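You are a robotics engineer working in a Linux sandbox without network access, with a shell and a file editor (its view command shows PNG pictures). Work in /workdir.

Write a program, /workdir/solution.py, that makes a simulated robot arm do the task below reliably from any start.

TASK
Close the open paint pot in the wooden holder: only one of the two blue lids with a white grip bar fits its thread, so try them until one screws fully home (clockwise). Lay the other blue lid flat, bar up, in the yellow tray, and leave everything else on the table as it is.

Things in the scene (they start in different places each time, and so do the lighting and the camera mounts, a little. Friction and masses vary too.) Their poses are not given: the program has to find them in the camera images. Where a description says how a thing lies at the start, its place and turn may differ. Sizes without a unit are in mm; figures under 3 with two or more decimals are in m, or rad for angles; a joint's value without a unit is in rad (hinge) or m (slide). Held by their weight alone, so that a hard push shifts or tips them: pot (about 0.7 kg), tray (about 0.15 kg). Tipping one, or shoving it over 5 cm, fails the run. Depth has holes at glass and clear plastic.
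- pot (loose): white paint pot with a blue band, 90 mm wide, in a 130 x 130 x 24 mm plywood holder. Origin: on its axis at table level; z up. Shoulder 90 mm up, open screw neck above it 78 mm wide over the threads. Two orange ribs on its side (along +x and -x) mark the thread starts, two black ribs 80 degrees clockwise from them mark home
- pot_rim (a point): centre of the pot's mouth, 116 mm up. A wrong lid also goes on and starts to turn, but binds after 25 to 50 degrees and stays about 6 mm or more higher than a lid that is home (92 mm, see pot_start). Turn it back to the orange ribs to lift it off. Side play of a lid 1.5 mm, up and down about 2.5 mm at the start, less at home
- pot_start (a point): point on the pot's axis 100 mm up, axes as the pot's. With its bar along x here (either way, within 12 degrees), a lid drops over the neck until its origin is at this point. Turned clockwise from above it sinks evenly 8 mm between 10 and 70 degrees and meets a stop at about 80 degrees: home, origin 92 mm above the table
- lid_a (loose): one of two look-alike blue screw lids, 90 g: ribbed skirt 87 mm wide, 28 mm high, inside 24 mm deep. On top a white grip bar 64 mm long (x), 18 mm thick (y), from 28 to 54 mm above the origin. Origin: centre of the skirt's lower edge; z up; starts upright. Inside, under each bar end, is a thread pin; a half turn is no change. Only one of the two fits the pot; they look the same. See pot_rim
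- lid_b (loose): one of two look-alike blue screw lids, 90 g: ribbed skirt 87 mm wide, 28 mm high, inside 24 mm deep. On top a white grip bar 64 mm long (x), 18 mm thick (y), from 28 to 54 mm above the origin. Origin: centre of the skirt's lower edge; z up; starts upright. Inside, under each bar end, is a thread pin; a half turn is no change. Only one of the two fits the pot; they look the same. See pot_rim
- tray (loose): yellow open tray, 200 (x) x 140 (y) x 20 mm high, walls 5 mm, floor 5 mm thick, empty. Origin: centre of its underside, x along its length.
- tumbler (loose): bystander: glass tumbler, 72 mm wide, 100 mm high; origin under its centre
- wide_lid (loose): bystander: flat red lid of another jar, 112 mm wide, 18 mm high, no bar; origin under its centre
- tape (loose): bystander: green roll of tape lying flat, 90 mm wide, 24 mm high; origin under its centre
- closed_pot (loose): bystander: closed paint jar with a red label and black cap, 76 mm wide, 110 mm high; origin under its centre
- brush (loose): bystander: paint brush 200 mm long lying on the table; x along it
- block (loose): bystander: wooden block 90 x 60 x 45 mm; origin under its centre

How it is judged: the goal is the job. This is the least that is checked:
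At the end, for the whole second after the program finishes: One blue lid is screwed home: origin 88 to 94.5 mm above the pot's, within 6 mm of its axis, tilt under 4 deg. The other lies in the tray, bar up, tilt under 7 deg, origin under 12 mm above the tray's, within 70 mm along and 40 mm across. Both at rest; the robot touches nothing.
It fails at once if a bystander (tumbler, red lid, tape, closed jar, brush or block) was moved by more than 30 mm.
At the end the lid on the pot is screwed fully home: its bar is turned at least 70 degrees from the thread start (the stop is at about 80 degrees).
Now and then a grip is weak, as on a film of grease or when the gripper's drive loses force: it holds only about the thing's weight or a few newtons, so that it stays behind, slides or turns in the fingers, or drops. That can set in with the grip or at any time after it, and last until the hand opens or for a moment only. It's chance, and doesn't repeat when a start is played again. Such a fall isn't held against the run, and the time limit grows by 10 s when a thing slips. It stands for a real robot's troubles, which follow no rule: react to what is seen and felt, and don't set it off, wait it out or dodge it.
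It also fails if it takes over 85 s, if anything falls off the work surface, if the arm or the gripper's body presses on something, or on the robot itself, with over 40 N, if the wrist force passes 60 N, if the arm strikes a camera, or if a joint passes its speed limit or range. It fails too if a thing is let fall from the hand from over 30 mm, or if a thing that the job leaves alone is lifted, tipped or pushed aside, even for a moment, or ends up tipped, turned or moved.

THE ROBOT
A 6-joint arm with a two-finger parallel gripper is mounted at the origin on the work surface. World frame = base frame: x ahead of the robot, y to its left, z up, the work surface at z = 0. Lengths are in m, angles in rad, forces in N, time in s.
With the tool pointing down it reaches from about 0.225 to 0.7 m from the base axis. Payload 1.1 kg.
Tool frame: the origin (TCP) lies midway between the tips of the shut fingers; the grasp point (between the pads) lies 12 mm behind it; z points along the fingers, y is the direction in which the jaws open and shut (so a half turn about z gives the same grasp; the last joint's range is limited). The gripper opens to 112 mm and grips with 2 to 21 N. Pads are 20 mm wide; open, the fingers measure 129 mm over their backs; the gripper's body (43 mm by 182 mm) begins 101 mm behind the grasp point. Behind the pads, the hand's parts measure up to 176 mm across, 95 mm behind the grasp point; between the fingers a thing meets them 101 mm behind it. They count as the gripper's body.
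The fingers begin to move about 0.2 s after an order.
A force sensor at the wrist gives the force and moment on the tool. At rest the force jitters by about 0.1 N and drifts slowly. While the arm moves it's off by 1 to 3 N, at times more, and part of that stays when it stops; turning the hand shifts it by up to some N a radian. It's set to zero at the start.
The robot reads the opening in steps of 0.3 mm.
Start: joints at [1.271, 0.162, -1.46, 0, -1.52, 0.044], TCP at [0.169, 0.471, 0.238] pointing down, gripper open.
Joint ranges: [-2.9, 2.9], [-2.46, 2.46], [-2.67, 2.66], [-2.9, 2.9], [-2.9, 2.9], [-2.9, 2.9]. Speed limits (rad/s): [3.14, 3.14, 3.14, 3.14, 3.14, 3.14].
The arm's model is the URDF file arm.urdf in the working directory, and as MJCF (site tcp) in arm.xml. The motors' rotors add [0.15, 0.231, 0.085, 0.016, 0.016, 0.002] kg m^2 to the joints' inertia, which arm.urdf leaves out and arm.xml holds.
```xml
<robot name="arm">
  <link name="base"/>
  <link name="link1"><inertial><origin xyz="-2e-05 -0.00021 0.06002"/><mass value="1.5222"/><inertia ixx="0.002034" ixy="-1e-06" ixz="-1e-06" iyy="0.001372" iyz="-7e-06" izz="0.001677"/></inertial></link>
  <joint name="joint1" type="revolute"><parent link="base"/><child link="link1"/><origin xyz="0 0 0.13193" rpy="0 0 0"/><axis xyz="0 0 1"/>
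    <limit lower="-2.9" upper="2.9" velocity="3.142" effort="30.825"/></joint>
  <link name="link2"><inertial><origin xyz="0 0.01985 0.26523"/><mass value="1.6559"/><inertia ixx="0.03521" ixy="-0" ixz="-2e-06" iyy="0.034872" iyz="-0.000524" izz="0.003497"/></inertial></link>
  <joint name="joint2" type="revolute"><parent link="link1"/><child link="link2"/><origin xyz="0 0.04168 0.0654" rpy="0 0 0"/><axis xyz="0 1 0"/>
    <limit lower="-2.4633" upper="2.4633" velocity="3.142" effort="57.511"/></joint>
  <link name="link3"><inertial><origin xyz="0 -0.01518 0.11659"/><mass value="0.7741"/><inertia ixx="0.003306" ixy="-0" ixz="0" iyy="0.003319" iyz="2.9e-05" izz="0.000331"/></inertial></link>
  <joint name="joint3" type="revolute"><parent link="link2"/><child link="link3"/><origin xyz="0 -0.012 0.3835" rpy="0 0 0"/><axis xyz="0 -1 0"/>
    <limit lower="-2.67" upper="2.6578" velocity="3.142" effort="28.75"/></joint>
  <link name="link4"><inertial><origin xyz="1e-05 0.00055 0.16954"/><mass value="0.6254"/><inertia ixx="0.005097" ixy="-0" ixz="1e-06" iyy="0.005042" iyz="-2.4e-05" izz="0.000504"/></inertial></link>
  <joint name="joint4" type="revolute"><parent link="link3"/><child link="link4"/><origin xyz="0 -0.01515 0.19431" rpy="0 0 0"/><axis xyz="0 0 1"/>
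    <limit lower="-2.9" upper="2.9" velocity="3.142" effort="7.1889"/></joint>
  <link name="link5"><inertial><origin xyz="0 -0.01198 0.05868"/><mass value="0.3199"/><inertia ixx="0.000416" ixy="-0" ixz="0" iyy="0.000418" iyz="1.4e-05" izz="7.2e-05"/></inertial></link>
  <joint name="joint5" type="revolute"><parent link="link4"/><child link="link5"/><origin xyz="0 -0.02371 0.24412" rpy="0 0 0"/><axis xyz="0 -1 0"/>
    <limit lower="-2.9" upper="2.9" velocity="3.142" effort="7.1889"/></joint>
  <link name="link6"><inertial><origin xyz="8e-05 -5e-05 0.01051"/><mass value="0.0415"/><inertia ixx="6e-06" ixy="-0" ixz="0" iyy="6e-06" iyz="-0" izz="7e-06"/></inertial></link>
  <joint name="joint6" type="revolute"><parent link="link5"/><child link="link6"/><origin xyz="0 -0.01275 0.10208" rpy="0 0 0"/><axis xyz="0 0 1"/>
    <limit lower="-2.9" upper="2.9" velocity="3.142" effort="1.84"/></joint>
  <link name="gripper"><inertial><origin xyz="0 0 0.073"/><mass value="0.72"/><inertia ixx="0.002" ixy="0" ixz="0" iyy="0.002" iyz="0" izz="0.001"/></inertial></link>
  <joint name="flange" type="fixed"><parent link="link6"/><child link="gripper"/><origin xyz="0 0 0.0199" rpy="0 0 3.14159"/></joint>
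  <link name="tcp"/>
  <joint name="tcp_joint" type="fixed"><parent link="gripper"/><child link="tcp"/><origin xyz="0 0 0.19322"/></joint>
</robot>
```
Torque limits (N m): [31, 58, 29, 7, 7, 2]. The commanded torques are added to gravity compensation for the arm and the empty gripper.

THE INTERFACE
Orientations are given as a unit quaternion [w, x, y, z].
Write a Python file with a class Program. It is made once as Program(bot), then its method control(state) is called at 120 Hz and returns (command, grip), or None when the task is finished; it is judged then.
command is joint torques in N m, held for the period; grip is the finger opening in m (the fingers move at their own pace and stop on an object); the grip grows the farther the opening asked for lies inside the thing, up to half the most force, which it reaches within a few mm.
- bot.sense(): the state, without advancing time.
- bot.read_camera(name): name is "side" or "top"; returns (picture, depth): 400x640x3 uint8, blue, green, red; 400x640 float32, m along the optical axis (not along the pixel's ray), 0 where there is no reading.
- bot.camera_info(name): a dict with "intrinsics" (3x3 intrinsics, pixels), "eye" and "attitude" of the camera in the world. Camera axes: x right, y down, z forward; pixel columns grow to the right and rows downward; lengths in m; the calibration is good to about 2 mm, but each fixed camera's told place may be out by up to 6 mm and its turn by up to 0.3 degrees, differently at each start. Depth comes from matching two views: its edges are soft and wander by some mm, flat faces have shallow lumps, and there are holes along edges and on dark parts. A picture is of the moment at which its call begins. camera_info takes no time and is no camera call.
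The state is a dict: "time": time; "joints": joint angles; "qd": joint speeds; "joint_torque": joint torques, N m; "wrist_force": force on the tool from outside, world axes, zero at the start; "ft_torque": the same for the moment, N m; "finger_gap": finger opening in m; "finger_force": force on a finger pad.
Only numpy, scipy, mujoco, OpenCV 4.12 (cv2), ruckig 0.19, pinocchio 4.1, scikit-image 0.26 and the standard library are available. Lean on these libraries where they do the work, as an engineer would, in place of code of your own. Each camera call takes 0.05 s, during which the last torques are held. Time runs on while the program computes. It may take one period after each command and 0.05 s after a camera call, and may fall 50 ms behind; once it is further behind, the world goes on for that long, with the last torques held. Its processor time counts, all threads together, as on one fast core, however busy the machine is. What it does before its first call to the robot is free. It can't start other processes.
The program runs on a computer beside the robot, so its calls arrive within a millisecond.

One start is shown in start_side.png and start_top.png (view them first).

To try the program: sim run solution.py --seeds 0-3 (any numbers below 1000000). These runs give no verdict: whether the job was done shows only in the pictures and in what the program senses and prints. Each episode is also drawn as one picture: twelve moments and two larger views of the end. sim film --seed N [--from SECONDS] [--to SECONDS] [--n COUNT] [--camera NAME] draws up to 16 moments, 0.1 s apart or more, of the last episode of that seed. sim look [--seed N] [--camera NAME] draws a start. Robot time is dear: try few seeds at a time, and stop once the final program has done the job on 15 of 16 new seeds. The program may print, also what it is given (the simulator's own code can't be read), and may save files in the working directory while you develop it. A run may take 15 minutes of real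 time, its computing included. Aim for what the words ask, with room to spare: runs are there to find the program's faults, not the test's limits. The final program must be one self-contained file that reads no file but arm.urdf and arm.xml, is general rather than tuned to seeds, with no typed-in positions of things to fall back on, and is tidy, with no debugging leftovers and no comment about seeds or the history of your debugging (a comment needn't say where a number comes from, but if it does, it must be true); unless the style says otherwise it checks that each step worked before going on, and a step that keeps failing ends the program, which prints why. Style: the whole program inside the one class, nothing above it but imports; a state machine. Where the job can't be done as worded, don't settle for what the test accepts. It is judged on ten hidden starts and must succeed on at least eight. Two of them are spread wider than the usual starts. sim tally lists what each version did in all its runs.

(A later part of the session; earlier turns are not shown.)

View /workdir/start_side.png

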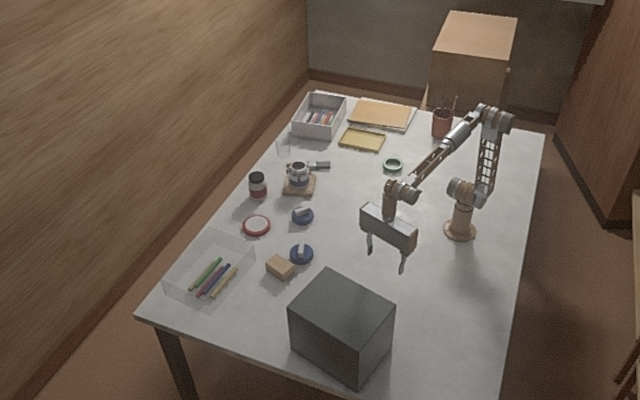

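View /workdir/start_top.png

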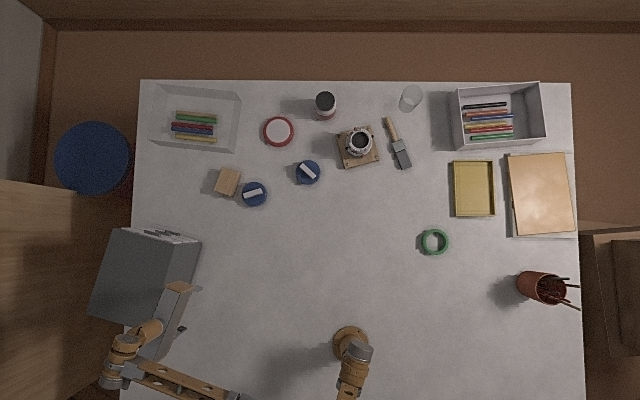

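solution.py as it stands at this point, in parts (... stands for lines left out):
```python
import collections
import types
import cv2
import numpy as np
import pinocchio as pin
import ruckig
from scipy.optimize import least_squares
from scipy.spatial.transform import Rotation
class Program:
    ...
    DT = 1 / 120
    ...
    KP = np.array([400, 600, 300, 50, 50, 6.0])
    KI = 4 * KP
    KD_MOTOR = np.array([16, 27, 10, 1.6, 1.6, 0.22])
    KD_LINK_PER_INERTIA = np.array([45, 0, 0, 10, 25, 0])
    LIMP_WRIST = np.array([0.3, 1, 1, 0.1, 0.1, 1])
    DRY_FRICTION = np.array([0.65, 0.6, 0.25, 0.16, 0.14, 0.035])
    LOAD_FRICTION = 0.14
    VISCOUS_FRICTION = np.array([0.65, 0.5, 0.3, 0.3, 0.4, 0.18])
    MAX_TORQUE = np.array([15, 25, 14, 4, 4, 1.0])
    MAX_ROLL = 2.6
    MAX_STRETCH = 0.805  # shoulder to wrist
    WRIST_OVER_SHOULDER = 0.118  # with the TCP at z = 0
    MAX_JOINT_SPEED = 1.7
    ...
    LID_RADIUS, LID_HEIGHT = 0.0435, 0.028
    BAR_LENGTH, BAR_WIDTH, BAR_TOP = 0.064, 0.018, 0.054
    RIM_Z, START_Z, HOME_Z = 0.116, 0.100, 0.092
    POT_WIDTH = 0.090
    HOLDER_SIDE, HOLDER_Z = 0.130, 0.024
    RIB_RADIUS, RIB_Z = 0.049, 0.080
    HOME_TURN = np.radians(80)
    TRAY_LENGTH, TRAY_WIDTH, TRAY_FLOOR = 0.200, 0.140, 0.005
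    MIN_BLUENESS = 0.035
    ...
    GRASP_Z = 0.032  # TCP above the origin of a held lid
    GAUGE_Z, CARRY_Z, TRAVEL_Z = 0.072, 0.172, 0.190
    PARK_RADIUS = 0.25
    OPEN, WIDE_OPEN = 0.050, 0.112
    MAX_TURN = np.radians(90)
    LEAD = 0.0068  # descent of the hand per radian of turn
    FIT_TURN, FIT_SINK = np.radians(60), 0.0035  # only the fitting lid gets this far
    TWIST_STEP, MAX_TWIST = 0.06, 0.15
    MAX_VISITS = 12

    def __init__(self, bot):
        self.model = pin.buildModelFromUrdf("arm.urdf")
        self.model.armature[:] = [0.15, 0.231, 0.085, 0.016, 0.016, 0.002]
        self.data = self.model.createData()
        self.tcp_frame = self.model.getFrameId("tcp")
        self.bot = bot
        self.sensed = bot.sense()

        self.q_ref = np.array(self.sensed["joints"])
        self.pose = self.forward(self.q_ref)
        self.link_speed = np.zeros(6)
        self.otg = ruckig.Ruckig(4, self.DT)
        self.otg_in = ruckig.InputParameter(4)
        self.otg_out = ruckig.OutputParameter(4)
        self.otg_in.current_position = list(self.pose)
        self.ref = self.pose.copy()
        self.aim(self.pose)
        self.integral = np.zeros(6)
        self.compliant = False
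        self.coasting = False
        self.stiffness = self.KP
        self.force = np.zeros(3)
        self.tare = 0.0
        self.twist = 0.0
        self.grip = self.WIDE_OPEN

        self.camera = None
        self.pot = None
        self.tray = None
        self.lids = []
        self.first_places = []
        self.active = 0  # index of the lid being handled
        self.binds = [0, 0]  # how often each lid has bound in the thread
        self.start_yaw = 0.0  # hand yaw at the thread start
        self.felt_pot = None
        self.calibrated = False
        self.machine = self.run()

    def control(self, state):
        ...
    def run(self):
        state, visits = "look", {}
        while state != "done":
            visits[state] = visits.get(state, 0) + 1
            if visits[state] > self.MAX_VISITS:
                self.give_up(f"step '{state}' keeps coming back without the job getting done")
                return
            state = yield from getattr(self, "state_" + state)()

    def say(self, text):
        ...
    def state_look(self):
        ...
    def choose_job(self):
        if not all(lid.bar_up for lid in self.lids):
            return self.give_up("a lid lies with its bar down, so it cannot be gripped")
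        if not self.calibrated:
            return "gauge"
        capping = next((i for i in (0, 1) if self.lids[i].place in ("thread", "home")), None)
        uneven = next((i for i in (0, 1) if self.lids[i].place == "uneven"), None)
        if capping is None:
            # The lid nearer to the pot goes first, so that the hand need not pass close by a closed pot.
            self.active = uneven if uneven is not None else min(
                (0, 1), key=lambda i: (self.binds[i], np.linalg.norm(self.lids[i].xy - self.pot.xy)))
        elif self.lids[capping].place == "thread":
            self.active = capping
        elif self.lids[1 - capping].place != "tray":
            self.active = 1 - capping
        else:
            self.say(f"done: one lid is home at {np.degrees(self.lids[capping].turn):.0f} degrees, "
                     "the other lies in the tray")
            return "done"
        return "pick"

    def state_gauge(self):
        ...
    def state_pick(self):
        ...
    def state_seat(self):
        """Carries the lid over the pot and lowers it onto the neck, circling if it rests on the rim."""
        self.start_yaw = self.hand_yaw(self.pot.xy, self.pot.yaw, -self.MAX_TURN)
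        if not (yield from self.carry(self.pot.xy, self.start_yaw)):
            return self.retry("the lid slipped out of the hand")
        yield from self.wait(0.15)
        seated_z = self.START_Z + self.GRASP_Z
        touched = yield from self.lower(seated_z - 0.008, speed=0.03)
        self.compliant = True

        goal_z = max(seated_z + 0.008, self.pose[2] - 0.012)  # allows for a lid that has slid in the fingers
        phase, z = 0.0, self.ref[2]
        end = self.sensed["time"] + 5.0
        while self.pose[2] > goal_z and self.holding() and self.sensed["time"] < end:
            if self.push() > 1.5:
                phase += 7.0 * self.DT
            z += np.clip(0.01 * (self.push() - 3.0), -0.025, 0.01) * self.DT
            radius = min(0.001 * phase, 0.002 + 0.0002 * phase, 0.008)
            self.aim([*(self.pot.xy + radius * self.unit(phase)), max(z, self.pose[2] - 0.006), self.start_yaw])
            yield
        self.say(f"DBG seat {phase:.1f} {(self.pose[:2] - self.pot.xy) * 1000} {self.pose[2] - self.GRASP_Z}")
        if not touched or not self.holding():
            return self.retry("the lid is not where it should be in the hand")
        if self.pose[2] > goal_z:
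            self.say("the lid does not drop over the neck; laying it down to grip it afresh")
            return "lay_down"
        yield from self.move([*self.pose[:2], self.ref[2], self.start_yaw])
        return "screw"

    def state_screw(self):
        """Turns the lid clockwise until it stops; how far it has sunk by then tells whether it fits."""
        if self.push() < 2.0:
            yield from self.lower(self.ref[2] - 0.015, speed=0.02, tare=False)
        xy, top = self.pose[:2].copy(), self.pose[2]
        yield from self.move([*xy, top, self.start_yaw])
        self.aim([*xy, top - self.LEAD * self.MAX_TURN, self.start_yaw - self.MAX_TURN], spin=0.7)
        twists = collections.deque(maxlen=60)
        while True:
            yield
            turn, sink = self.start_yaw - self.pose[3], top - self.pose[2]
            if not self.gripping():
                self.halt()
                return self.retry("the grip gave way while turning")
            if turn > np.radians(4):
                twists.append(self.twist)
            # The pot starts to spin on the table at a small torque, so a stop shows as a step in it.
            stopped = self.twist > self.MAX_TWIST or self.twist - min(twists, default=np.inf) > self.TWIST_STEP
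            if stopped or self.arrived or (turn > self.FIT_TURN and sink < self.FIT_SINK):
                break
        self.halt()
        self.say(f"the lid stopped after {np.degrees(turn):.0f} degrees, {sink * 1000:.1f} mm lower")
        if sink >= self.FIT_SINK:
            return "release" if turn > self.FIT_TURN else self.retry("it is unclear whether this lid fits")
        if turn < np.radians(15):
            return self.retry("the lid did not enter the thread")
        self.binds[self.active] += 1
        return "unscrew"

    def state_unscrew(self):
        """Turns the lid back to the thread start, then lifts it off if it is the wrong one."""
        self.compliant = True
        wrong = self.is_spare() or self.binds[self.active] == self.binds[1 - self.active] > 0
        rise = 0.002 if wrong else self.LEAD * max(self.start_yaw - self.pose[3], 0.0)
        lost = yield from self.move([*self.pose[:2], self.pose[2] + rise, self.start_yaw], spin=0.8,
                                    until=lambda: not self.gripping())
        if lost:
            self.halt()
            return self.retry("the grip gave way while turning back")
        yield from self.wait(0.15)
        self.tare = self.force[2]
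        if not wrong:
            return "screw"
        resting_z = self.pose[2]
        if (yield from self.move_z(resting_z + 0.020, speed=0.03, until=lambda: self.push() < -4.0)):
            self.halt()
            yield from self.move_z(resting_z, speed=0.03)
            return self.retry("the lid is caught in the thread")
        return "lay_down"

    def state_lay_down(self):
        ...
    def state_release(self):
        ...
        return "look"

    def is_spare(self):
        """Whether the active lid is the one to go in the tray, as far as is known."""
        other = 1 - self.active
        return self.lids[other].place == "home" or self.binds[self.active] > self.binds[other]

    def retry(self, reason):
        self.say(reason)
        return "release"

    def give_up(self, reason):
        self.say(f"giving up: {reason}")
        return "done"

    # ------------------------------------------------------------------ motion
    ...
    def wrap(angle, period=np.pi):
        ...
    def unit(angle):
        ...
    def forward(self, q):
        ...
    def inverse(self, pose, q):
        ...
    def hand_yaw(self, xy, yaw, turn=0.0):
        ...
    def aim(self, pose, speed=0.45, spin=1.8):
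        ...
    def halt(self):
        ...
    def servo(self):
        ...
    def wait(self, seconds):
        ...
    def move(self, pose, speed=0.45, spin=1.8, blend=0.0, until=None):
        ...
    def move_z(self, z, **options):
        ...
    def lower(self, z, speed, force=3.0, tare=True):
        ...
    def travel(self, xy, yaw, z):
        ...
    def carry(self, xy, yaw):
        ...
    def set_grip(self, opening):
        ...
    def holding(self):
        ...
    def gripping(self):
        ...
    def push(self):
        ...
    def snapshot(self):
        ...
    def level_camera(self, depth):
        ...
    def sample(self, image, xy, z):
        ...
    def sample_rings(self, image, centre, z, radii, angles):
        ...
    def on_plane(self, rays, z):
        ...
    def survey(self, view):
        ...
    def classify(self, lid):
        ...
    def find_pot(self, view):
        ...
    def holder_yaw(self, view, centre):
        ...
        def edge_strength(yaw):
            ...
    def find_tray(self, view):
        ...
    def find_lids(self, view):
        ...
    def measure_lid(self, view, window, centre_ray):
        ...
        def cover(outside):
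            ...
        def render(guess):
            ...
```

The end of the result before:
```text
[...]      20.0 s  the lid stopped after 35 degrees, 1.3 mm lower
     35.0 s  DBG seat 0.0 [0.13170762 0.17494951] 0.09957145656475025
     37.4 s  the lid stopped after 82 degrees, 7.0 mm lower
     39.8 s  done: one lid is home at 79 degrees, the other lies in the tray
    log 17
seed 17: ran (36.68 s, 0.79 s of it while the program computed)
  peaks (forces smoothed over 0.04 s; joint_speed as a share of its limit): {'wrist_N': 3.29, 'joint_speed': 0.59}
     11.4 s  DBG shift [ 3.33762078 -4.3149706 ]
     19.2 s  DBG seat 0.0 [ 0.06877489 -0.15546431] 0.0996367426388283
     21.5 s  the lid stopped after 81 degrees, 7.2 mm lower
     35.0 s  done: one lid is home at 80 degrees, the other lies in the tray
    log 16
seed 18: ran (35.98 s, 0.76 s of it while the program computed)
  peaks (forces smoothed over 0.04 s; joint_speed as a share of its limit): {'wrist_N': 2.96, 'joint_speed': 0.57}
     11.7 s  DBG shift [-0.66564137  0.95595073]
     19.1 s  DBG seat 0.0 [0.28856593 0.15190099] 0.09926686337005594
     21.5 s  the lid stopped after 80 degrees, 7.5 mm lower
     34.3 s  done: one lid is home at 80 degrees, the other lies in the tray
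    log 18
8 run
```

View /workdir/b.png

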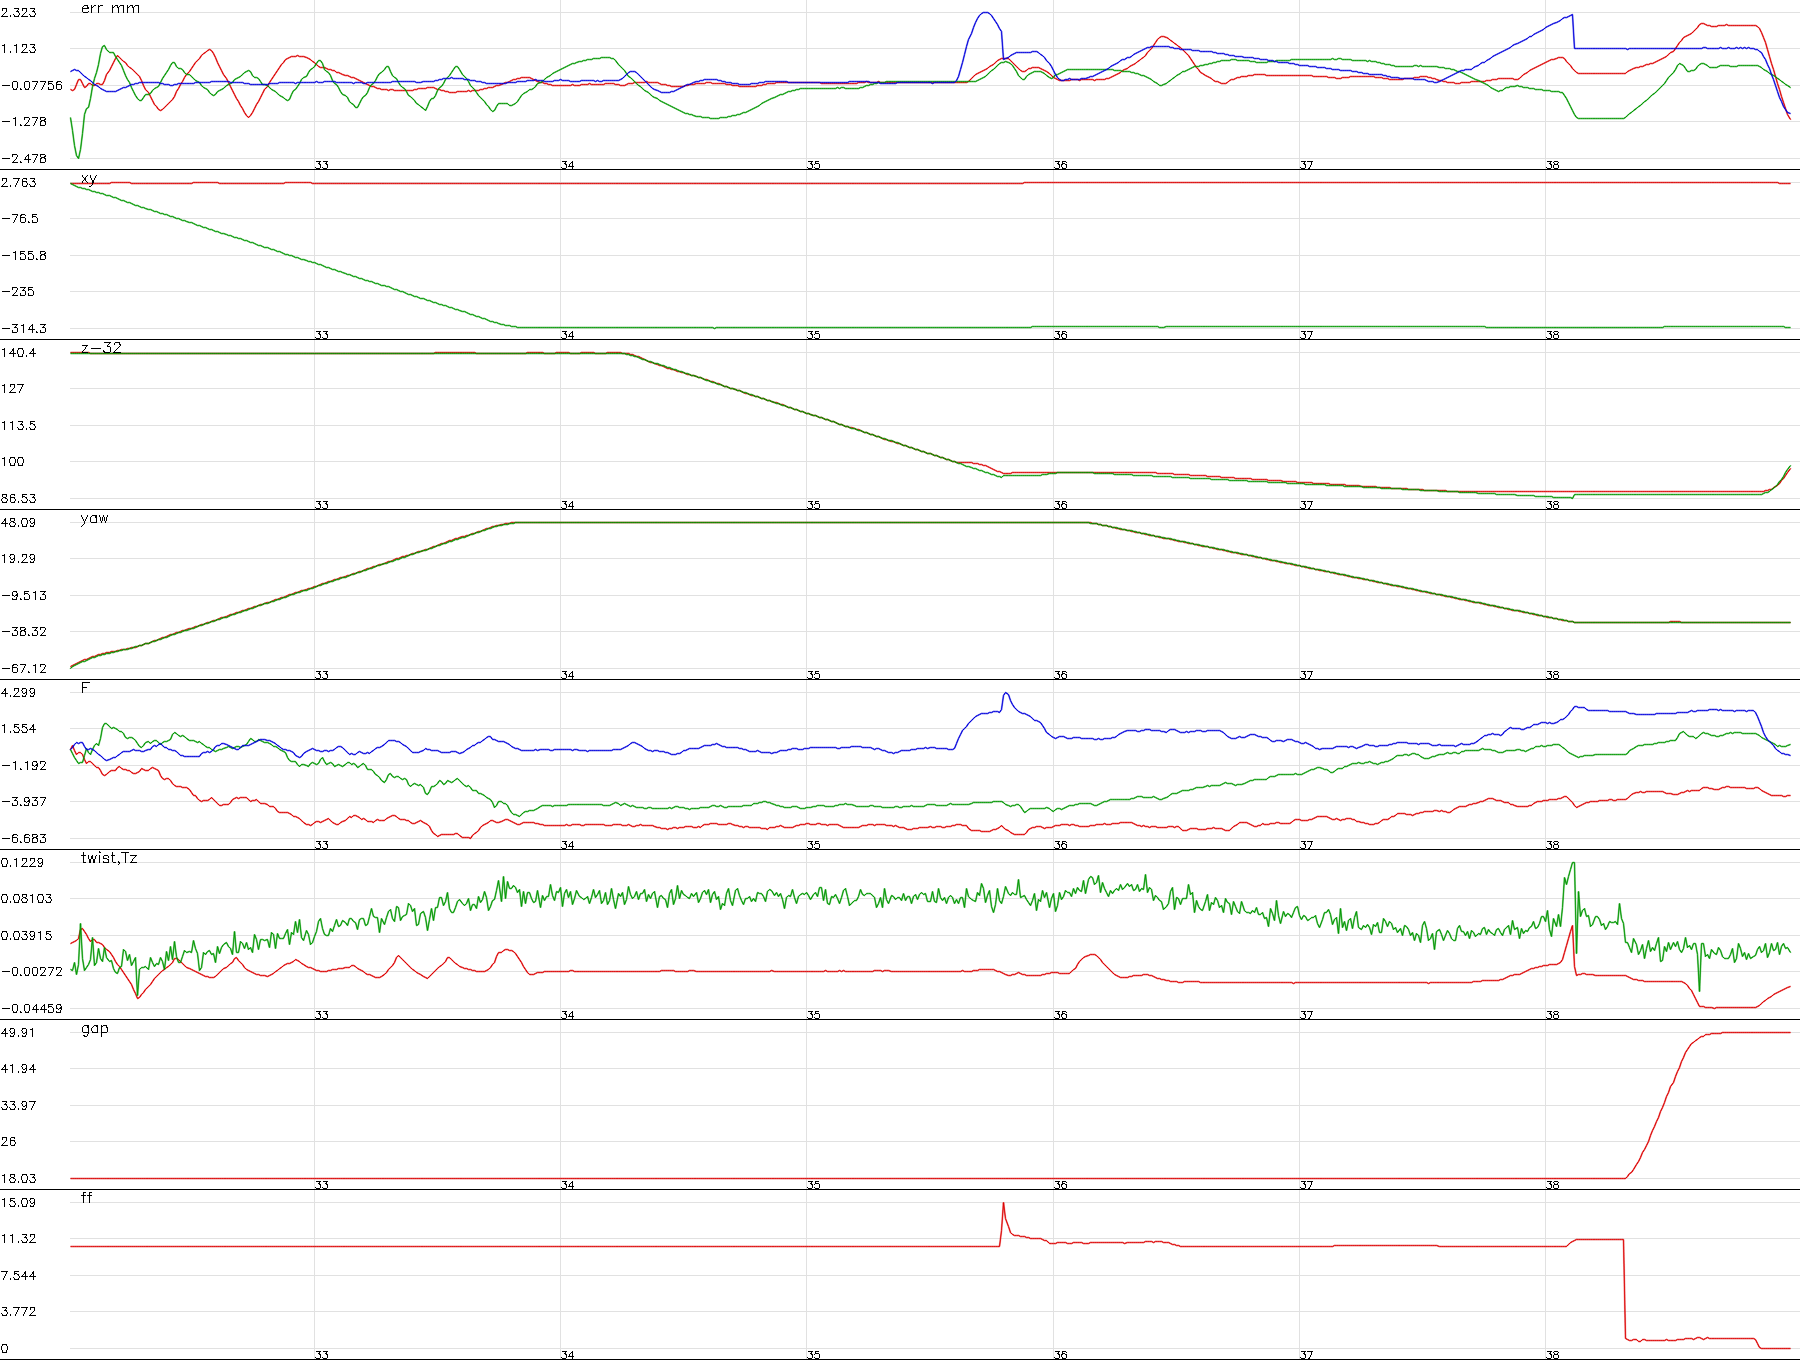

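```bash
cd /workdir; cat > fault.txt <<'E'


_Q = Program
class Program(_Q):
    F = 'FAULT'
    def __init__(s, bot):
        s._n = {}; s._state = None; s._t0 = 0; s._open = -1; s._fired = set()
        for name in ('look', 'gauge', 'pick', 'seat', 'screw', 'unscrew', 'lay_down', 'release'):
            def mk(name, f):
                def g():
                    s._state = name; s._t0 = s.sensed['time']; s._n[name] = s._n.get(name, 0) + 1
                    print(f"      > {name} {s._t0:.1f}")
                    if name == 'seat' and 'offset' in s.F: s.pot.xy = s.pot.xy + [[.004, -.002], [-.002, .0045]][s._n[name] % 2]
                    return (yield from f())
                return g
            setattr(s, 'state_' + name, mk(name, getattr(s, 'state_' + name)))
        super().__init__(bot)
    def once(s, k, c):
        if k in s.F.split() and k not in s._fired and c:
            s._fired.add(k); print('      FAULT', k); return True
    def control(s, st):
        t = st['time']; turn = np.degrees(s.start_yaw - s.pose[3])
        if s.once('weak25', s._state == 'screw' and turn > 25) or s.once('weak55', s._state == 'screw' and turn > 55) or s.once('weakback', s._state == 'unscrew' and t - s._t0 > .2 and sum(s.binds)):
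            s._weak = t + .05
        if t < getattr(s, '_weak', 0): st = dict(st, finger_force=3.)
        if s.once('falsebind', s._state == 'screw' and turn > 22): s.twist = .3
        d = np.linalg.norm(s.pose[:2] - s.pot.xy) if s.pot else 9
        if (s.once('dropmid', s._state == 'seat' and t - s._t0 > .6) or s.once('droppot', s._state == 'seat' and d < .07)
            or s.once('dropover', s._state == 'seat' and d < .012)
            or s.once('droptray', s._state == 'lay_down' and np.linalg.norm(s.pose[:2] - s.tray.xy) < .14)):
            s._open = t + .3
        r = super().control(st)
        if r and t < s._open: r = (r[0], .03)
        return r
E
cat > ft.sh <<'E'
n=$(echo "$1" | tr ' ' _); cat solution.py wrap.txt > f_$n.py; sed "s/'FAULT'/'$1'/" fault.txt >> f_$n.py
echo "=== $1"; sim run f_$n.py --seeds $2 | grep -v 'drawn\|printed\|1 run' | sed 's/ con .*pot/ pot/' | awk '/^ *> /{printf "%s %s ", $2,$3; p=1; next}{if(p)print ""; p=0; print}'
E
sh ft.sh "weak25 weakback weak55" 15; sh ft.sh "offset dropmid" 16; sh ft.sh "falsebind" 13
```

```text
=== weak25 weakback weak55
seed 15: ran (69.66 s, 1.52 s of it while the program computed)
  peaks (forces smoothed over 0.04 s; joint_speed as a share of its limit): {'wrist_N': 3.74, 'joint_speed': 0.57}
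look 0.0 
      1.3 s  DBG lid [0.5152032  0.23074462] z -0.0014 turn 57.0 out 0.376 pot [ 0.65030225 -0.00438345] 155.0
      1.3 s  DBG lid [0.47993209 0.35434826] z -0.0021 turn 78.1 out 0.499 pot [ 0.65030225 -0.00438345] 155.0
gauge 1.3 look 10.3 
     12.2 s  DBG shift [-1.76503702 -0.54075728]
     12.2 s  DBG lid [0.51276841 0.22955098] z -0.0008 turn 57.6 out 0.375 pot [ 0.64826908 -0.00485187] 155.0
     12.2 s  DBG lid [0.4781153  0.35396197] z -0.0024 turn 78.2 out 0.500 pot [ 0.64826908 -0.00485187] 155.0
pick 12.2 seat 16.2 
     19.7 s  DBG seat 0.0 [0.25532094 0.088549  ] 0.09954812232828661
screw 19.8 
          FAULT weak25
     20.7 s  the grip gave way while turning
release 20.7 look 21.3 
     23.2 s  DBG lid [ 0.64918646 -0.00517817] z 0.0981 turn 25.2 out 0.140 pot [ 0.64918646 -0.00517817] 155.0
     23.2 s  DBG lid [0.4781665  0.35396352] z -0.0014 turn 78.1 out 0.499 pot [ 0.64918646 -0.00517817] 155.0
pick 23.2 unscrew 27.7 screw 28.6 
     29.9 s  the lid stopped after 35 degrees, 1.2 mm lower
unscrew 29.9 
          FAULT weakback
     30.1 s  the grip gave way while turning back
release 30.1 look 30.7 
     32.6 s  DBG lid [ 0.64902702 -0.00490906] z 0.0983 turn 28.0 out 0.140 pot [ 0.64902702 -0.00490906] 154.5
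     32.6 s  DBG lid [0.47820094 0.35404403] z -0.0019 turn 77.6 out 0.499 pot [ 0.64902702 -0.00490906] 154.5
pick 32.6 unscrew 37.0 lay_down 38.8 release 41.5 look 42.1 
     44.0 s  DBG lid [ 0.56207929 -0.21429852] z 0.0046 turn -0.5 out -0.069 pot [ 0.64856611 -0.00502469] 154.5
     44.0 s  DBG lid [0.47798304 0.35399174] z -0.0022 turn 77.9 out 0.499 pot [ 0.64856611 -0.00502469] 154.5
pick 44.0 seat 48.6 
     52.5 s  DBG seat 0.0 [0.1920822  0.11539294] 0.0995846470274197
screw 52.6 
          FAULT weak55
     54.3 s  the grip gave way while turning
release 54.3 look 54.9 
     56.8 s  DBG lid [ 0.56205759 -0.21429849] z 0.0045 turn -0.4 out -0.069 pot [ 0.64879069 -0.00456946] 154.5
     56.8 s  DBG lid [ 0.64879069 -0.00456946] z 0.0922 turn 55.3 out 0.140 pot [ 0.64879069 -0.00456946] 154.5
pick 56.8 unscrew 61.4 screw 62.9 
     65.3 s  the lid stopped after 79 degrees, 6.9 mm lower
release 65.3 look 65.9 
     67.8 s  DBG lid [ 0.56206899 -0.21431072] z 0.0045 turn -0.4 out -0.069 pot [ 0.65030876 -0.00413442] 154.5
     67.8 s  DBG lid [ 0.65030876 -0.00413442] z 0.0913 turn 79.3 out 0.141 pot [ 0.65030876 -0.00413442] 154.5
     67.8 s  done: one lid is home at 79 degrees, the other lies in the tray
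    log 19
=== offset dropmid
seed 16: ran (51.2 s, 1.08 s of it while the program computed)
  peaks (forces smoothed over 0.04 s; joint_speed as a share of its limit): {'wrist_N': 3.07, 'joint_speed': 0.56}
look 0.0 
      1.3 s  DBG lid [0.47796833 0.39792537] z -0.0014 turn -9.6 out 0.529 pot [ 0.62379836 -0.02024555] 2.0
      1.3 s  DBG lid [0.49411094 0.23064358] z -0.0008 turn -29.9 out 0.364 pot [ 0.62379836 -0.02024555] 2.0
gauge 1.3 look 10.1 
     11.9 s  DBG shift [ 7.14228218 -1.07541323]
     11.9 s  DBG lid [0.48515045 0.3970207 ] z -0.0023 turn -9.6 out 0.530 pot [ 0.6293042  -0.02098908] 3.0
     11.9 s  DBG lid [0.50146487 0.22987356] z -0.0005 turn -28.2 out 0.364 pot [ 0.6293042  -0.02098908] 3.0
pick 11.9 seat 15.4 
          FAULT dropmid
     16.7 s  the lid slipped out of the hand
release 16.7 look 17.5 
     19.0 s  DBG lid [0.48520954 0.396979  ] z -0.0024 turn -9.4 out 0.528 pot [ 0.62926365 -0.02097162] 3.0
     19.0 s  DBG lid [0.561155  0.1597597] z -0.0030 turn -10.0 out 0.297 pot [ 0.62926365 -0.02097162] 3.0
pick 19.0 seat 22.4 
     26.6 s  DBG seat 9.0 [-3.89048862  1.51156703] 0.10782454408068604
screw 26.8 
     28.4 s  the lid stopped after 35 degrees, 1.2 mm lower
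unscrew 28.4 lay_down 30.3 release 33.0 look 33.6 
     35.6 s  DBG lid [0.48521152 0.39683263] z -0.0019 turn -9.4 out 0.533 pot [ 0.62927399 -0.02087446] 3.0
     35.6 s  DBG lid [ 0.59008012 -0.20899537] z 0.0049 turn -0.0 out -0.064 pot [ 0.62927399 -0.02087446] 3.0
pick 35.6 seat 39.6 
     44.0 s  DBG seat 6.0 [ 3.50061525 -2.71166092] 0.1079031023882836
screw 44.1 
     46.9 s  the lid stopped after 81 degrees, 7.1 mm lower
release 46.9 look 47.6 
     49.4 s  DBG lid [ 0.62968955 -0.01964565] z 0.0916 turn 80.2 out 0.128 pot [ 0.62968955 -0.01964565] 2.5
     49.4 s  DBG lid [ 0.59004208 -0.20895272] z 0.0051 turn -0.6 out -0.064 pot [ 0.62968955 -0.01964565] 2.5
     49.4 s  done: one lid is home at 80 degrees, the other lies in the tray
    log 20
=== falsebind
seed 13: ran (84.02 s, 1.54 s of it while the program computed)
  peaks (forces smoothed over 0.04 s; joint_speed as a share of its limit): {'wrist_N': 2.9, 'joint_speed': 0.59}
look 0.0 
      1.3 s  DBG lid [0.55002496 0.31859687] z -0.0020 turn 1.5 out 0.494 pot [0.50273353 0.03798398] 172.0
      1.3 s  DBG lid [0.50620538 0.18987795] z -0.0021 turn -9.4 out 0.365 pot [0.50273353 0.03798398] 172.0
gauge 1.3 look 10.0 
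     11.4 s  DBG shift [-0.25879846 -2.64899791]
     11.4 s  DBG lid [0.5497559  0.31590661] z -0.0020 turn 1.6 out 0.494 pot [0.50246637 0.03528878] 172.0
     11.4 s  DBG lid [0.5059452  0.18718625] z -0.0021 turn -9.4 out 0.365 pot [0.50246637 0.03528878] 172.0
pick 11.4 seat 14.8 
     17.9 s  DBG seat 0.0 [0.15486402 0.19681874] 0.09960992361565904
screw 18.0 
          FAULT falsebind
     18.8 s  the lid stopped after 23 degrees, 1.7 mm lower
unscrew 18.8 lay_down 20.4 release 23.5 look 24.1 
     26.4 s  DBG lid [0.54976925 0.3158994 ] z -0.0020 turn 1.5 out 0.496 pot [0.50248441 0.03522272] 172.0
     26.4 s  DBG lid [ 0.63028417 -0.24897412] z 0.0053 turn 0.4 out -0.069 pot [0.50248441 0.03522272] 172.0
pick 26.4 seat 30.3 
     33.8 s  DBG seat 0.0 [0.17105585 0.19523932] 0.09960286594888015
screw 33.9 
     35.0 s  the lid stopped after 34 degrees, 1.2 mm lower
unscrew 35.0 lay_down 36.9 release 39.8 look 40.5 
     42.5 s  DBG lid [0.55010066 0.3168784 ] z -0.0021 turn -0.2 out 0.497 pot [0.50251682 0.03532829] 172.0
     42.5 s  DBG lid [ 0.63028288 -0.24901805] z 0.0051 turn 0.4 out -0.069 pot [0.50251682 0.03532829] 172.0
pick 42.5 seat 46.1 
     49.7 s  DBG seat 0.0 [ 1.29701983 -0.13756719] 0.09563018752234612
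screw 49.9 
     50.9 s  the lid stopped after 33 degrees, 1.3 mm lower
unscrew 50.9 lay_down 52.8 release 55.8 look 56.5 
     58.5 s  DBG lid [0.54844907 0.31694417] z -0.0013 turn -0.2 out 0.497 pot [0.50252052 0.03517298] 172.0
     58.5 s  DBG lid [ 0.63033654 -0.24910875] z 0.0049 turn 0.4 out -0.069 pot [0.50252052 0.03517298] 172.0
pick 58.5 seat 62.7 
     66.2 s  DBG seat 0.0 [-0.2210193   0.10366338] 0.09959419875478831
screw 66.3 
     68.6 s  the lid stopped after 81 degrees, 7.0 mm lower
release 68.6 look 69.2 
     71.0 s  DBG lid [0.54843119 0.31692585] z -0.0014 turn -1.2 out 0.497 pot [0.50216492 0.03357074] 171.0
     71.0 s  DBG lid [0.50216492 0.03357074] z 0.0919 turn 79.2 out 0.214 pot [0.50216492 0.03357074] 171.0
pick 71.0 lay_down 74.6 release 79.1 look 79.8 
     82.1 s  DBG lid [ 0.63006074 -0.25033549] z 0.0051 turn -1.1 out -0.070 pot [0.50218213 0.03354421] 171.0
     82.1 s  DBG lid [0.50218213 0.03354421] z 0.0917 turn 79.2 out 0.214 pot [0.50218213 0.03354421] 171.0
     82.1 s  done: one lid is home at 79 degrees, the other lies in the tray
    log 21
```

```bash
cd /workdir; cat > edit4.py <<'E'
s=open('solution.py').read()
def rep(a,b):
    global s
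    assert s.count(a)==1,(a,s.count(a)); s=s.replace(a,b)
rep("self.binds = [0, 0]  # how often each lid has bound in the thread","self.rejected = None  # index of the lid that last bound in the thread")
rep("(self.binds[i], np","(i == self.rejected, np")
rep("self.binds[self.active] += 1","self.rejected = self.active")
rep(" or self.binds[self.active] == self.binds[1 - self.active] > 0","")
rep('''        other = 1 - self.active
        return self.lids[other].place == "home" or self.binds[self.active] > self.binds[other]''','''        return self.active == self.rejected or self.lids[1 - self.active].place == "home"''')
rep('''    MAX_VISITS = 12
''','''    MAX_STARTS = {"gauge": 3, "pick": 8}  # every job begins with one of these states
''')
a=s.index('        state, visits = "look"'); b=s.index('    def say(')
s=s[:a]+'''        state, starts = "look", collections.Counter()
        while state != "done":
            starts[state] += 1
            if starts[state] > self.MAX_STARTS.get(state, np.inf):
                state = self.give_up(f"too many tries of step '{state}'; the last trouble: {self.trouble}")
            else:
                state = yield from getattr(self, "state_" + state)()

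'''+s[b:]
rep('''    def retry(self, reason):
        self.say(reason)
        return "release"
''','''    def retry(self, trouble, state="release"):
        self.trouble = trouble
        self.say(trouble)
        return state
''')
rep('''            self.say("the lid does not drop over the neck; laying it down to grip it afresh")
            return "lay_down"''','''            return self.retry("the lid does not drop over the neck", "lay_down")''')
rep('''        self.rejected = self.active
        return "unscrew"''','''        self.rejected = self.active
        return self.retry("this lid binds", "unscrew")''')
rep('''        self.calibrated = False
''','''        self.calibrated = False
        self.trouble = "a lid did not end up as intended"
''')
open('solution.py','w').write(s)
E
python3 edit4.py; sed -i 's/sum(s.binds)/s.rejected is not None/' fault.txt
for a in "droppot 12" "dropover 14" "droptray 17"; do sh ft.sh $a > "o_${a% *}.txt" & done; wait; cat o_droppot.txt o_dropover.txt o_droptray.txt
```

```text
=== droppot
seed 12: ran (77.89 s, 2.02 s of it while the program computed)
  peaks (forces smoothed over 0.04 s; joint_speed as a share of its limit): {'wrist_N': 4.05, 'joint_speed': 0.57}
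look 0.0 
      1.3 s  DBG lid [0.50148948 0.3914669 ] z -0.0013 turn 26.7 out 0.576 pot [ 0.58153226 -0.06012284] 165.5
      1.3 s  DBG lid [0.39253548 0.17446252] z -0.0018 turn 13.9 out 0.359 pot [ 0.58153226 -0.06012284] 165.5
gauge 1.3 look 10.0 
     11.6 s  DBG shift [ 5.1929996  -2.25034532]
     11.6 s  DBG lid [0.39768526 0.17208622] z -0.0003 turn 13.9 out 0.359 pot [ 0.58589619 -0.06171741] 165.5
     11.6 s  DBG lid [0.50670221 0.38943436] z -0.0018 turn 26.5 out 0.577 pot [ 0.58589619 -0.06171741] 165.5
pick 11.6 seat 15.0 
          FAULT droppot
     17.6 s  DBG seat 0.0 [0.11632645 0.13818404] 0.12220910328564938
     17.6 s  the lid is not where it should be in the hand
release 17.6 look 18.4 
     19.9 s  DBG lid [ 0.58162137 -0.07138015] z 0.1011 turn -0.8 out 0.119 pot [ 0.58162137 -0.07138015] 166.5
     19.9 s  DBG lid [0.5066302  0.38917993] z -0.0007 turn 27.5 out 0.579 pot [ 0.58162137 -0.07138015] 166.5
pick 19.9 
     24.1 s  the grip is poor; opening the hand
     25.3 s  the grip is poor; opening the hand
     25.9 s  no firm grip on the bar
release 25.9 look 26.3 
     27.9 s  DBG lid [ 0.58472367 -0.07278548] z 0.1005 turn -0.3 out 0.117 pot [ 0.58472367 -0.07278548] 166.5
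     27.9 s  DBG lid [0.50667815 0.38933396] z -0.0013 turn 27.5 out 0.579 pot [ 0.58472367 -0.07278548] 166.5
pick 27.9 
     32.1 s  the grip is poor; opening the hand
     33.2 s  the grip is poor; opening the hand
     33.9 s  no firm grip on the bar
release 33.9 look 34.3 
     35.9 s  DBG lid [ 0.5844321  -0.07408614] z 0.1013 turn 0.3 out 0.116 pot [ 0.5844321  -0.07408614] 166.5
     35.9 s  DBG lid [0.50662693 0.38931489] z -0.0010 turn 27.5 out 0.579 pot [ 0.5844321  -0.07408614] 166.5
pick 35.9 
     40.1 s  the grip is poor; opening the hand
     41.2 s  the grip is poor; opening the hand
     41.9 s  no firm grip on the bar
release 41.9 look 42.3 
     43.9 s  DBG lid [ 0.58233062 -0.07387073] z 0.1005 turn 0.8 out 0.116 pot [ 0.58233062 -0.07387073] 166.0
     43.9 s  DBG lid [0.50667189 0.38937386] z -0.0014 turn 27.0 out 0.579 pot [ 0.58233062 -0.07387073] 166.0
pick 43.9 
     48.1 s  the grip is poor; opening the hand
     49.3 s  the grip is poor; opening the hand
     49.9 s  no firm grip on the bar
release 49.9 look 50.3 
     51.9 s  DBG lid [ 0.58237114 -0.07503822] z 0.1010 turn 0.9 out 0.115 pot [ 0.58237114 -0.07503822] 165.5
     51.9 s  DBG lid [0.50664784 0.38931957] z -0.0012 turn 26.5 out 0.579 pot [ 0.58237114 -0.07503822] 165.5
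pick 51.9 
     56.1 s  the grip is poor; opening the hand
     57.3 s  the grip is poor; opening the hand
     58.0 s  no firm grip on the bar
release 58.0 look 58.3 
     60.0 s  DBG lid [ 0.58249984 -0.07546586] z 0.1008 turn 1.5 out 0.115 pot [ 0.58249984 -0.07546586] 165.5
     60.0 s  DBG lid [0.50663418 0.38928949] z -0.0011 turn 26.5 out 0.579 pot [ 0.58249984 -0.07546586] 165.5
pick 60.0 
     64.1 s  the grip is poor; opening the hand
     65.3 s  the grip is poor; opening the hand
     65.9 s  no firm grip on the bar
release 65.9 look 66.3 
     67.9 s  DBG lid [ 0.58181155 -0.07540692] z 0.1007 turn 2.3 out 0.115 pot [ 0.58181155 -0.07540692] 165.5
     67.9 s  DBG lid [0.50670845 0.38944069] z -0.0016 turn 26.5 out 0.579 pot [ 0.58181155 -0.07540692] 165.5
pick 67.9 
     72.2 s  the grip is poor; opening the hand
     73.4 s  the grip is poor; opening the hand
     74.0 s  no firm grip on the bar
release 74.0 look 74.4 
     76.0 s  DBG lid [ 0.58131617 -0.07556   ] z 0.1008 turn 4.4 out 0.114 pot [ 0.58131617 -0.07556   ] 166.5
     76.0 s  DBG lid [0.50664355 0.38917353] z -0.0005 turn 27.5 out 0.579 pot [ 0.58131617 -0.07556   ] 166.5
     76.0 s  giving up: too many tries of step 'pick'; the last trouble: no firm grip on the bar
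    log 23
=== dropover
seed 14: ran (85.66 s, 1.88 s of it while the program computed)
  peaks (forces smoothed over 0.04 s; joint_speed as a share of its limit): {'wrist_N': 3.37, 'joint_speed': 0.58}
look 0.0 
      1.3 s  DBG lid [0.5446835  0.34411555] z -0.0009 turn 34.6 out 0.454 pot [0.6453233  0.03392043] 40.5
      1.3 s  DBG lid [0.46940974 0.20398799] z -0.0030 turn 75.2 out 0.314 pot [0.6453233  0.03392043] 40.5
gauge 1.3 look 10.3 
     12.1 s  DBG shift [ 2.74657597 -6.36901059]
     12.1 s  DBG lid [0.54746712 0.33781413] z -0.0012 turn 33.6 out 0.454 pot [0.64772695 0.02826285] 39.5
     12.1 s  DBG lid [0.47218205 0.19755677] z -0.0031 turn 74.4 out 0.314 pot [0.64772695 0.02826285] 39.5
pick 12.1 seat 15.6 
          FAULT dropover
     18.5 s  DBG seat 0.0 [ 0.5406779  -0.31460335] 0.12226490027310735
     18.5 s  the lid is not where it should be in the hand
release 18.5 look 19.3 
     21.1 s  DBG lid [0.54753237 0.33789565] z -0.0013 turn 35.0 out 0.453 pot [0.64108321 0.03565809] 41.0
     21.1 s  DBG lid [0.64108321 0.03565809] z 0.0972 turn -1.0 out 0.151 pot [0.64108321 0.03565809] 41.0
pick 21.1 
     25.4 s  the grip is poor; opening the hand
     26.6 s  the grip is poor; opening the hand
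     27.2 s  no firm grip on the bar
release 27.2 look 27.6 
     29.4 s  DBG lid [0.54746326 0.33784633] z -0.0012 turn 36.0 out 0.453 pot [0.64168161 0.03644241] 42.0
     29.4 s  DBG lid [0.64168161 0.03644241] z 0.0983 turn -0.2 out 0.151 pot [0.64168161 0.03644241] 42.0
pick 29.4 
     33.8 s  the grip is poor; opening the hand
     35.0 s  the grip is poor; opening the hand
     35.6 s  no firm grip on the bar
release 35.6 look 36.0 
     37.8 s  DBG lid [0.54743921 0.33782918] z -0.0011 turn 35.0 out 0.453 pot [0.6425936  0.03656623] 41.0
     37.8 s  DBG lid [0.6425936  0.03656623] z 0.0975 turn -1.6 out 0.152 pot [0.6425936  0.03656623] 41.0
pick 37.8 
     42.2 s  the grip is poor; opening the hand
     43.3 s  the grip is poor; opening the hand
     44.0 s  no firm grip on the bar
release 44.0 look 44.4 
     46.2 s  DBG lid [0.54749974 0.33784233] z -0.0009 turn 34.4 out 0.453 pot [0.64345676 0.03536069] 40.5
     46.2 s  DBG lid [0.64345676 0.03536069] z 0.0986 turn -3.6 out 0.150 pot [0.64345676 0.03536069] 40.5
pick 46.2 
     50.6 s  the grip is poor; opening the hand
     51.8 s  the grip is poor; opening the hand
     52.4 s  no firm grip on the bar
release 52.4 look 52.8 
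     54.6 s  DBG lid [0.54752064 0.33791625] z -0.0015 turn 34.0 out 0.453 pot [0.64415675 0.03503734] 40.0
     54.6 s  DBG lid [0.64415675 0.03503734] z 0.0992 turn -5.7 out 0.150 pot [0.64415675 0.03503734] 40.0
pick 54.6 
     58.9 s  the grip is poor; opening the hand
     60.1 s  the grip is poor; opening the hand
     60.7 s  no firm grip on the bar
release 60.7 look 61.1 
     63.0 s  DBG lid [0.54746661 0.33780535] z -0.0008 turn 33.5 out 0.453 pot [0.64683122 0.03295747] 39.5
     63.0 s  DBG lid [0.64683122 0.03295747] z 0.0979 turn -7.3 out 0.148 pot [0.64683122 0.03295747] 39.5
pick 63.0 unscrew 67.4 screw 68.0 
     70.0 s  the lid stopped after 65 degrees, 6.2 mm lower
release 70.0 look 70.7 
     72.5 s  DBG lid [0.54753037 0.33789766] z -0.0013 turn 34.0 out 0.453 pot [0.64785553 0.02992499] 40.0
     72.5 s  DBG lid [0.64785553 0.02992499] z 0.0927 turn 65.0 out 0.145 pot [0.64785553 0.02992499] 40.0
pick 72.5 unscrew 77.1 screw 78.8 
     81.2 s  the lid stopped after 81 degrees, 6.9 mm lower
release 81.2 look 81.9 
     83.8 s  DBG lid [0.54741444 0.33776134] z -0.0010 turn 34.0 out 0.453 pot [0.64874369 0.02802184] 40.0
     83.8 s  DBG lid [0.64874369 0.02802184] z 0.0920 turn 80.0 out 0.143 pot [0.64874369 0.02802184] 40.0
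     83.8 s  giving up: too many tries of step 'pick'; the last trouble: no firm grip on the bar
    log 24
=== droptray
seed 17: ran (35.2 s, 0.78 s of it while the program computed)
  peaks (forces smoothed over 0.04 s; joint_speed as a share of its limit): {'wrist_N': 2.93, 'joint_speed': 0.59}
look 0.0 
      1.3 s  DBG lid [0.6282251  0.12455601] z -0.0028 turn 90.6 out 0.417 pot [ 0.51067393 -0.07494964] 0.0
      1.3 s  DBG lid [0.4978933 0.3472236] z -0.0009 turn 73.1 out 0.630 pot [ 0.51067393 -0.07494964] 0.0
gauge 1.3 look 9.9 
     11.4 s  DBG shift [ 3.26730179 -4.24709565]
     11.4 s  DBG lid [0.63139175 0.1203183 ] z -0.0022 turn 89.0 out 0.417 pot [ 0.512544   -0.07751312] -1.5
     11.4 s  DBG lid [0.50119372 0.34298343] z -0.0010 turn 71.6 out 0.630 pot [ 0.512544   -0.07751312] -1.5
pick 11.4 seat 15.3 
     19.1 s  DBG seat 0.0 [ 0.36264989 -0.13707427] 0.09953342670110302
screw 19.2 
     21.5 s  the lid stopped after 80 degrees, 7.1 mm lower
release 21.5 look 22.1 
     23.7 s  DBG lid [ 0.51242987 -0.07839649] z 0.0914 turn 79.4 out 0.212 pot [ 0.51242987 -0.07839649] -1.5
     23.7 s  DBG lid [0.50125312 0.3432221 ] z -0.0018 turn 71.6 out 0.633 pot [ 0.51242987 -0.07839649] -1.5
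pick 23.7 lay_down 27.9 
          FAULT droptray
     31.0 s  the lid slipped out of the hand
release 31.0 look 31.8 
     33.4 s  DBG lid [ 0.51248489 -0.07855701] z 0.0906 turn 79.2 out 0.211 pot [ 0.51248489 -0.07855701] -1.5
     33.4 s  DBG lid [ 0.49734427 -0.35300836] z 0.0050 turn 50.8 out -0.063 pot [ 0.51248489 -0.07855701] -1.5
     33.4 s  done: one lid is home at 79 degrees, the other lies in the tray
    log 22
```

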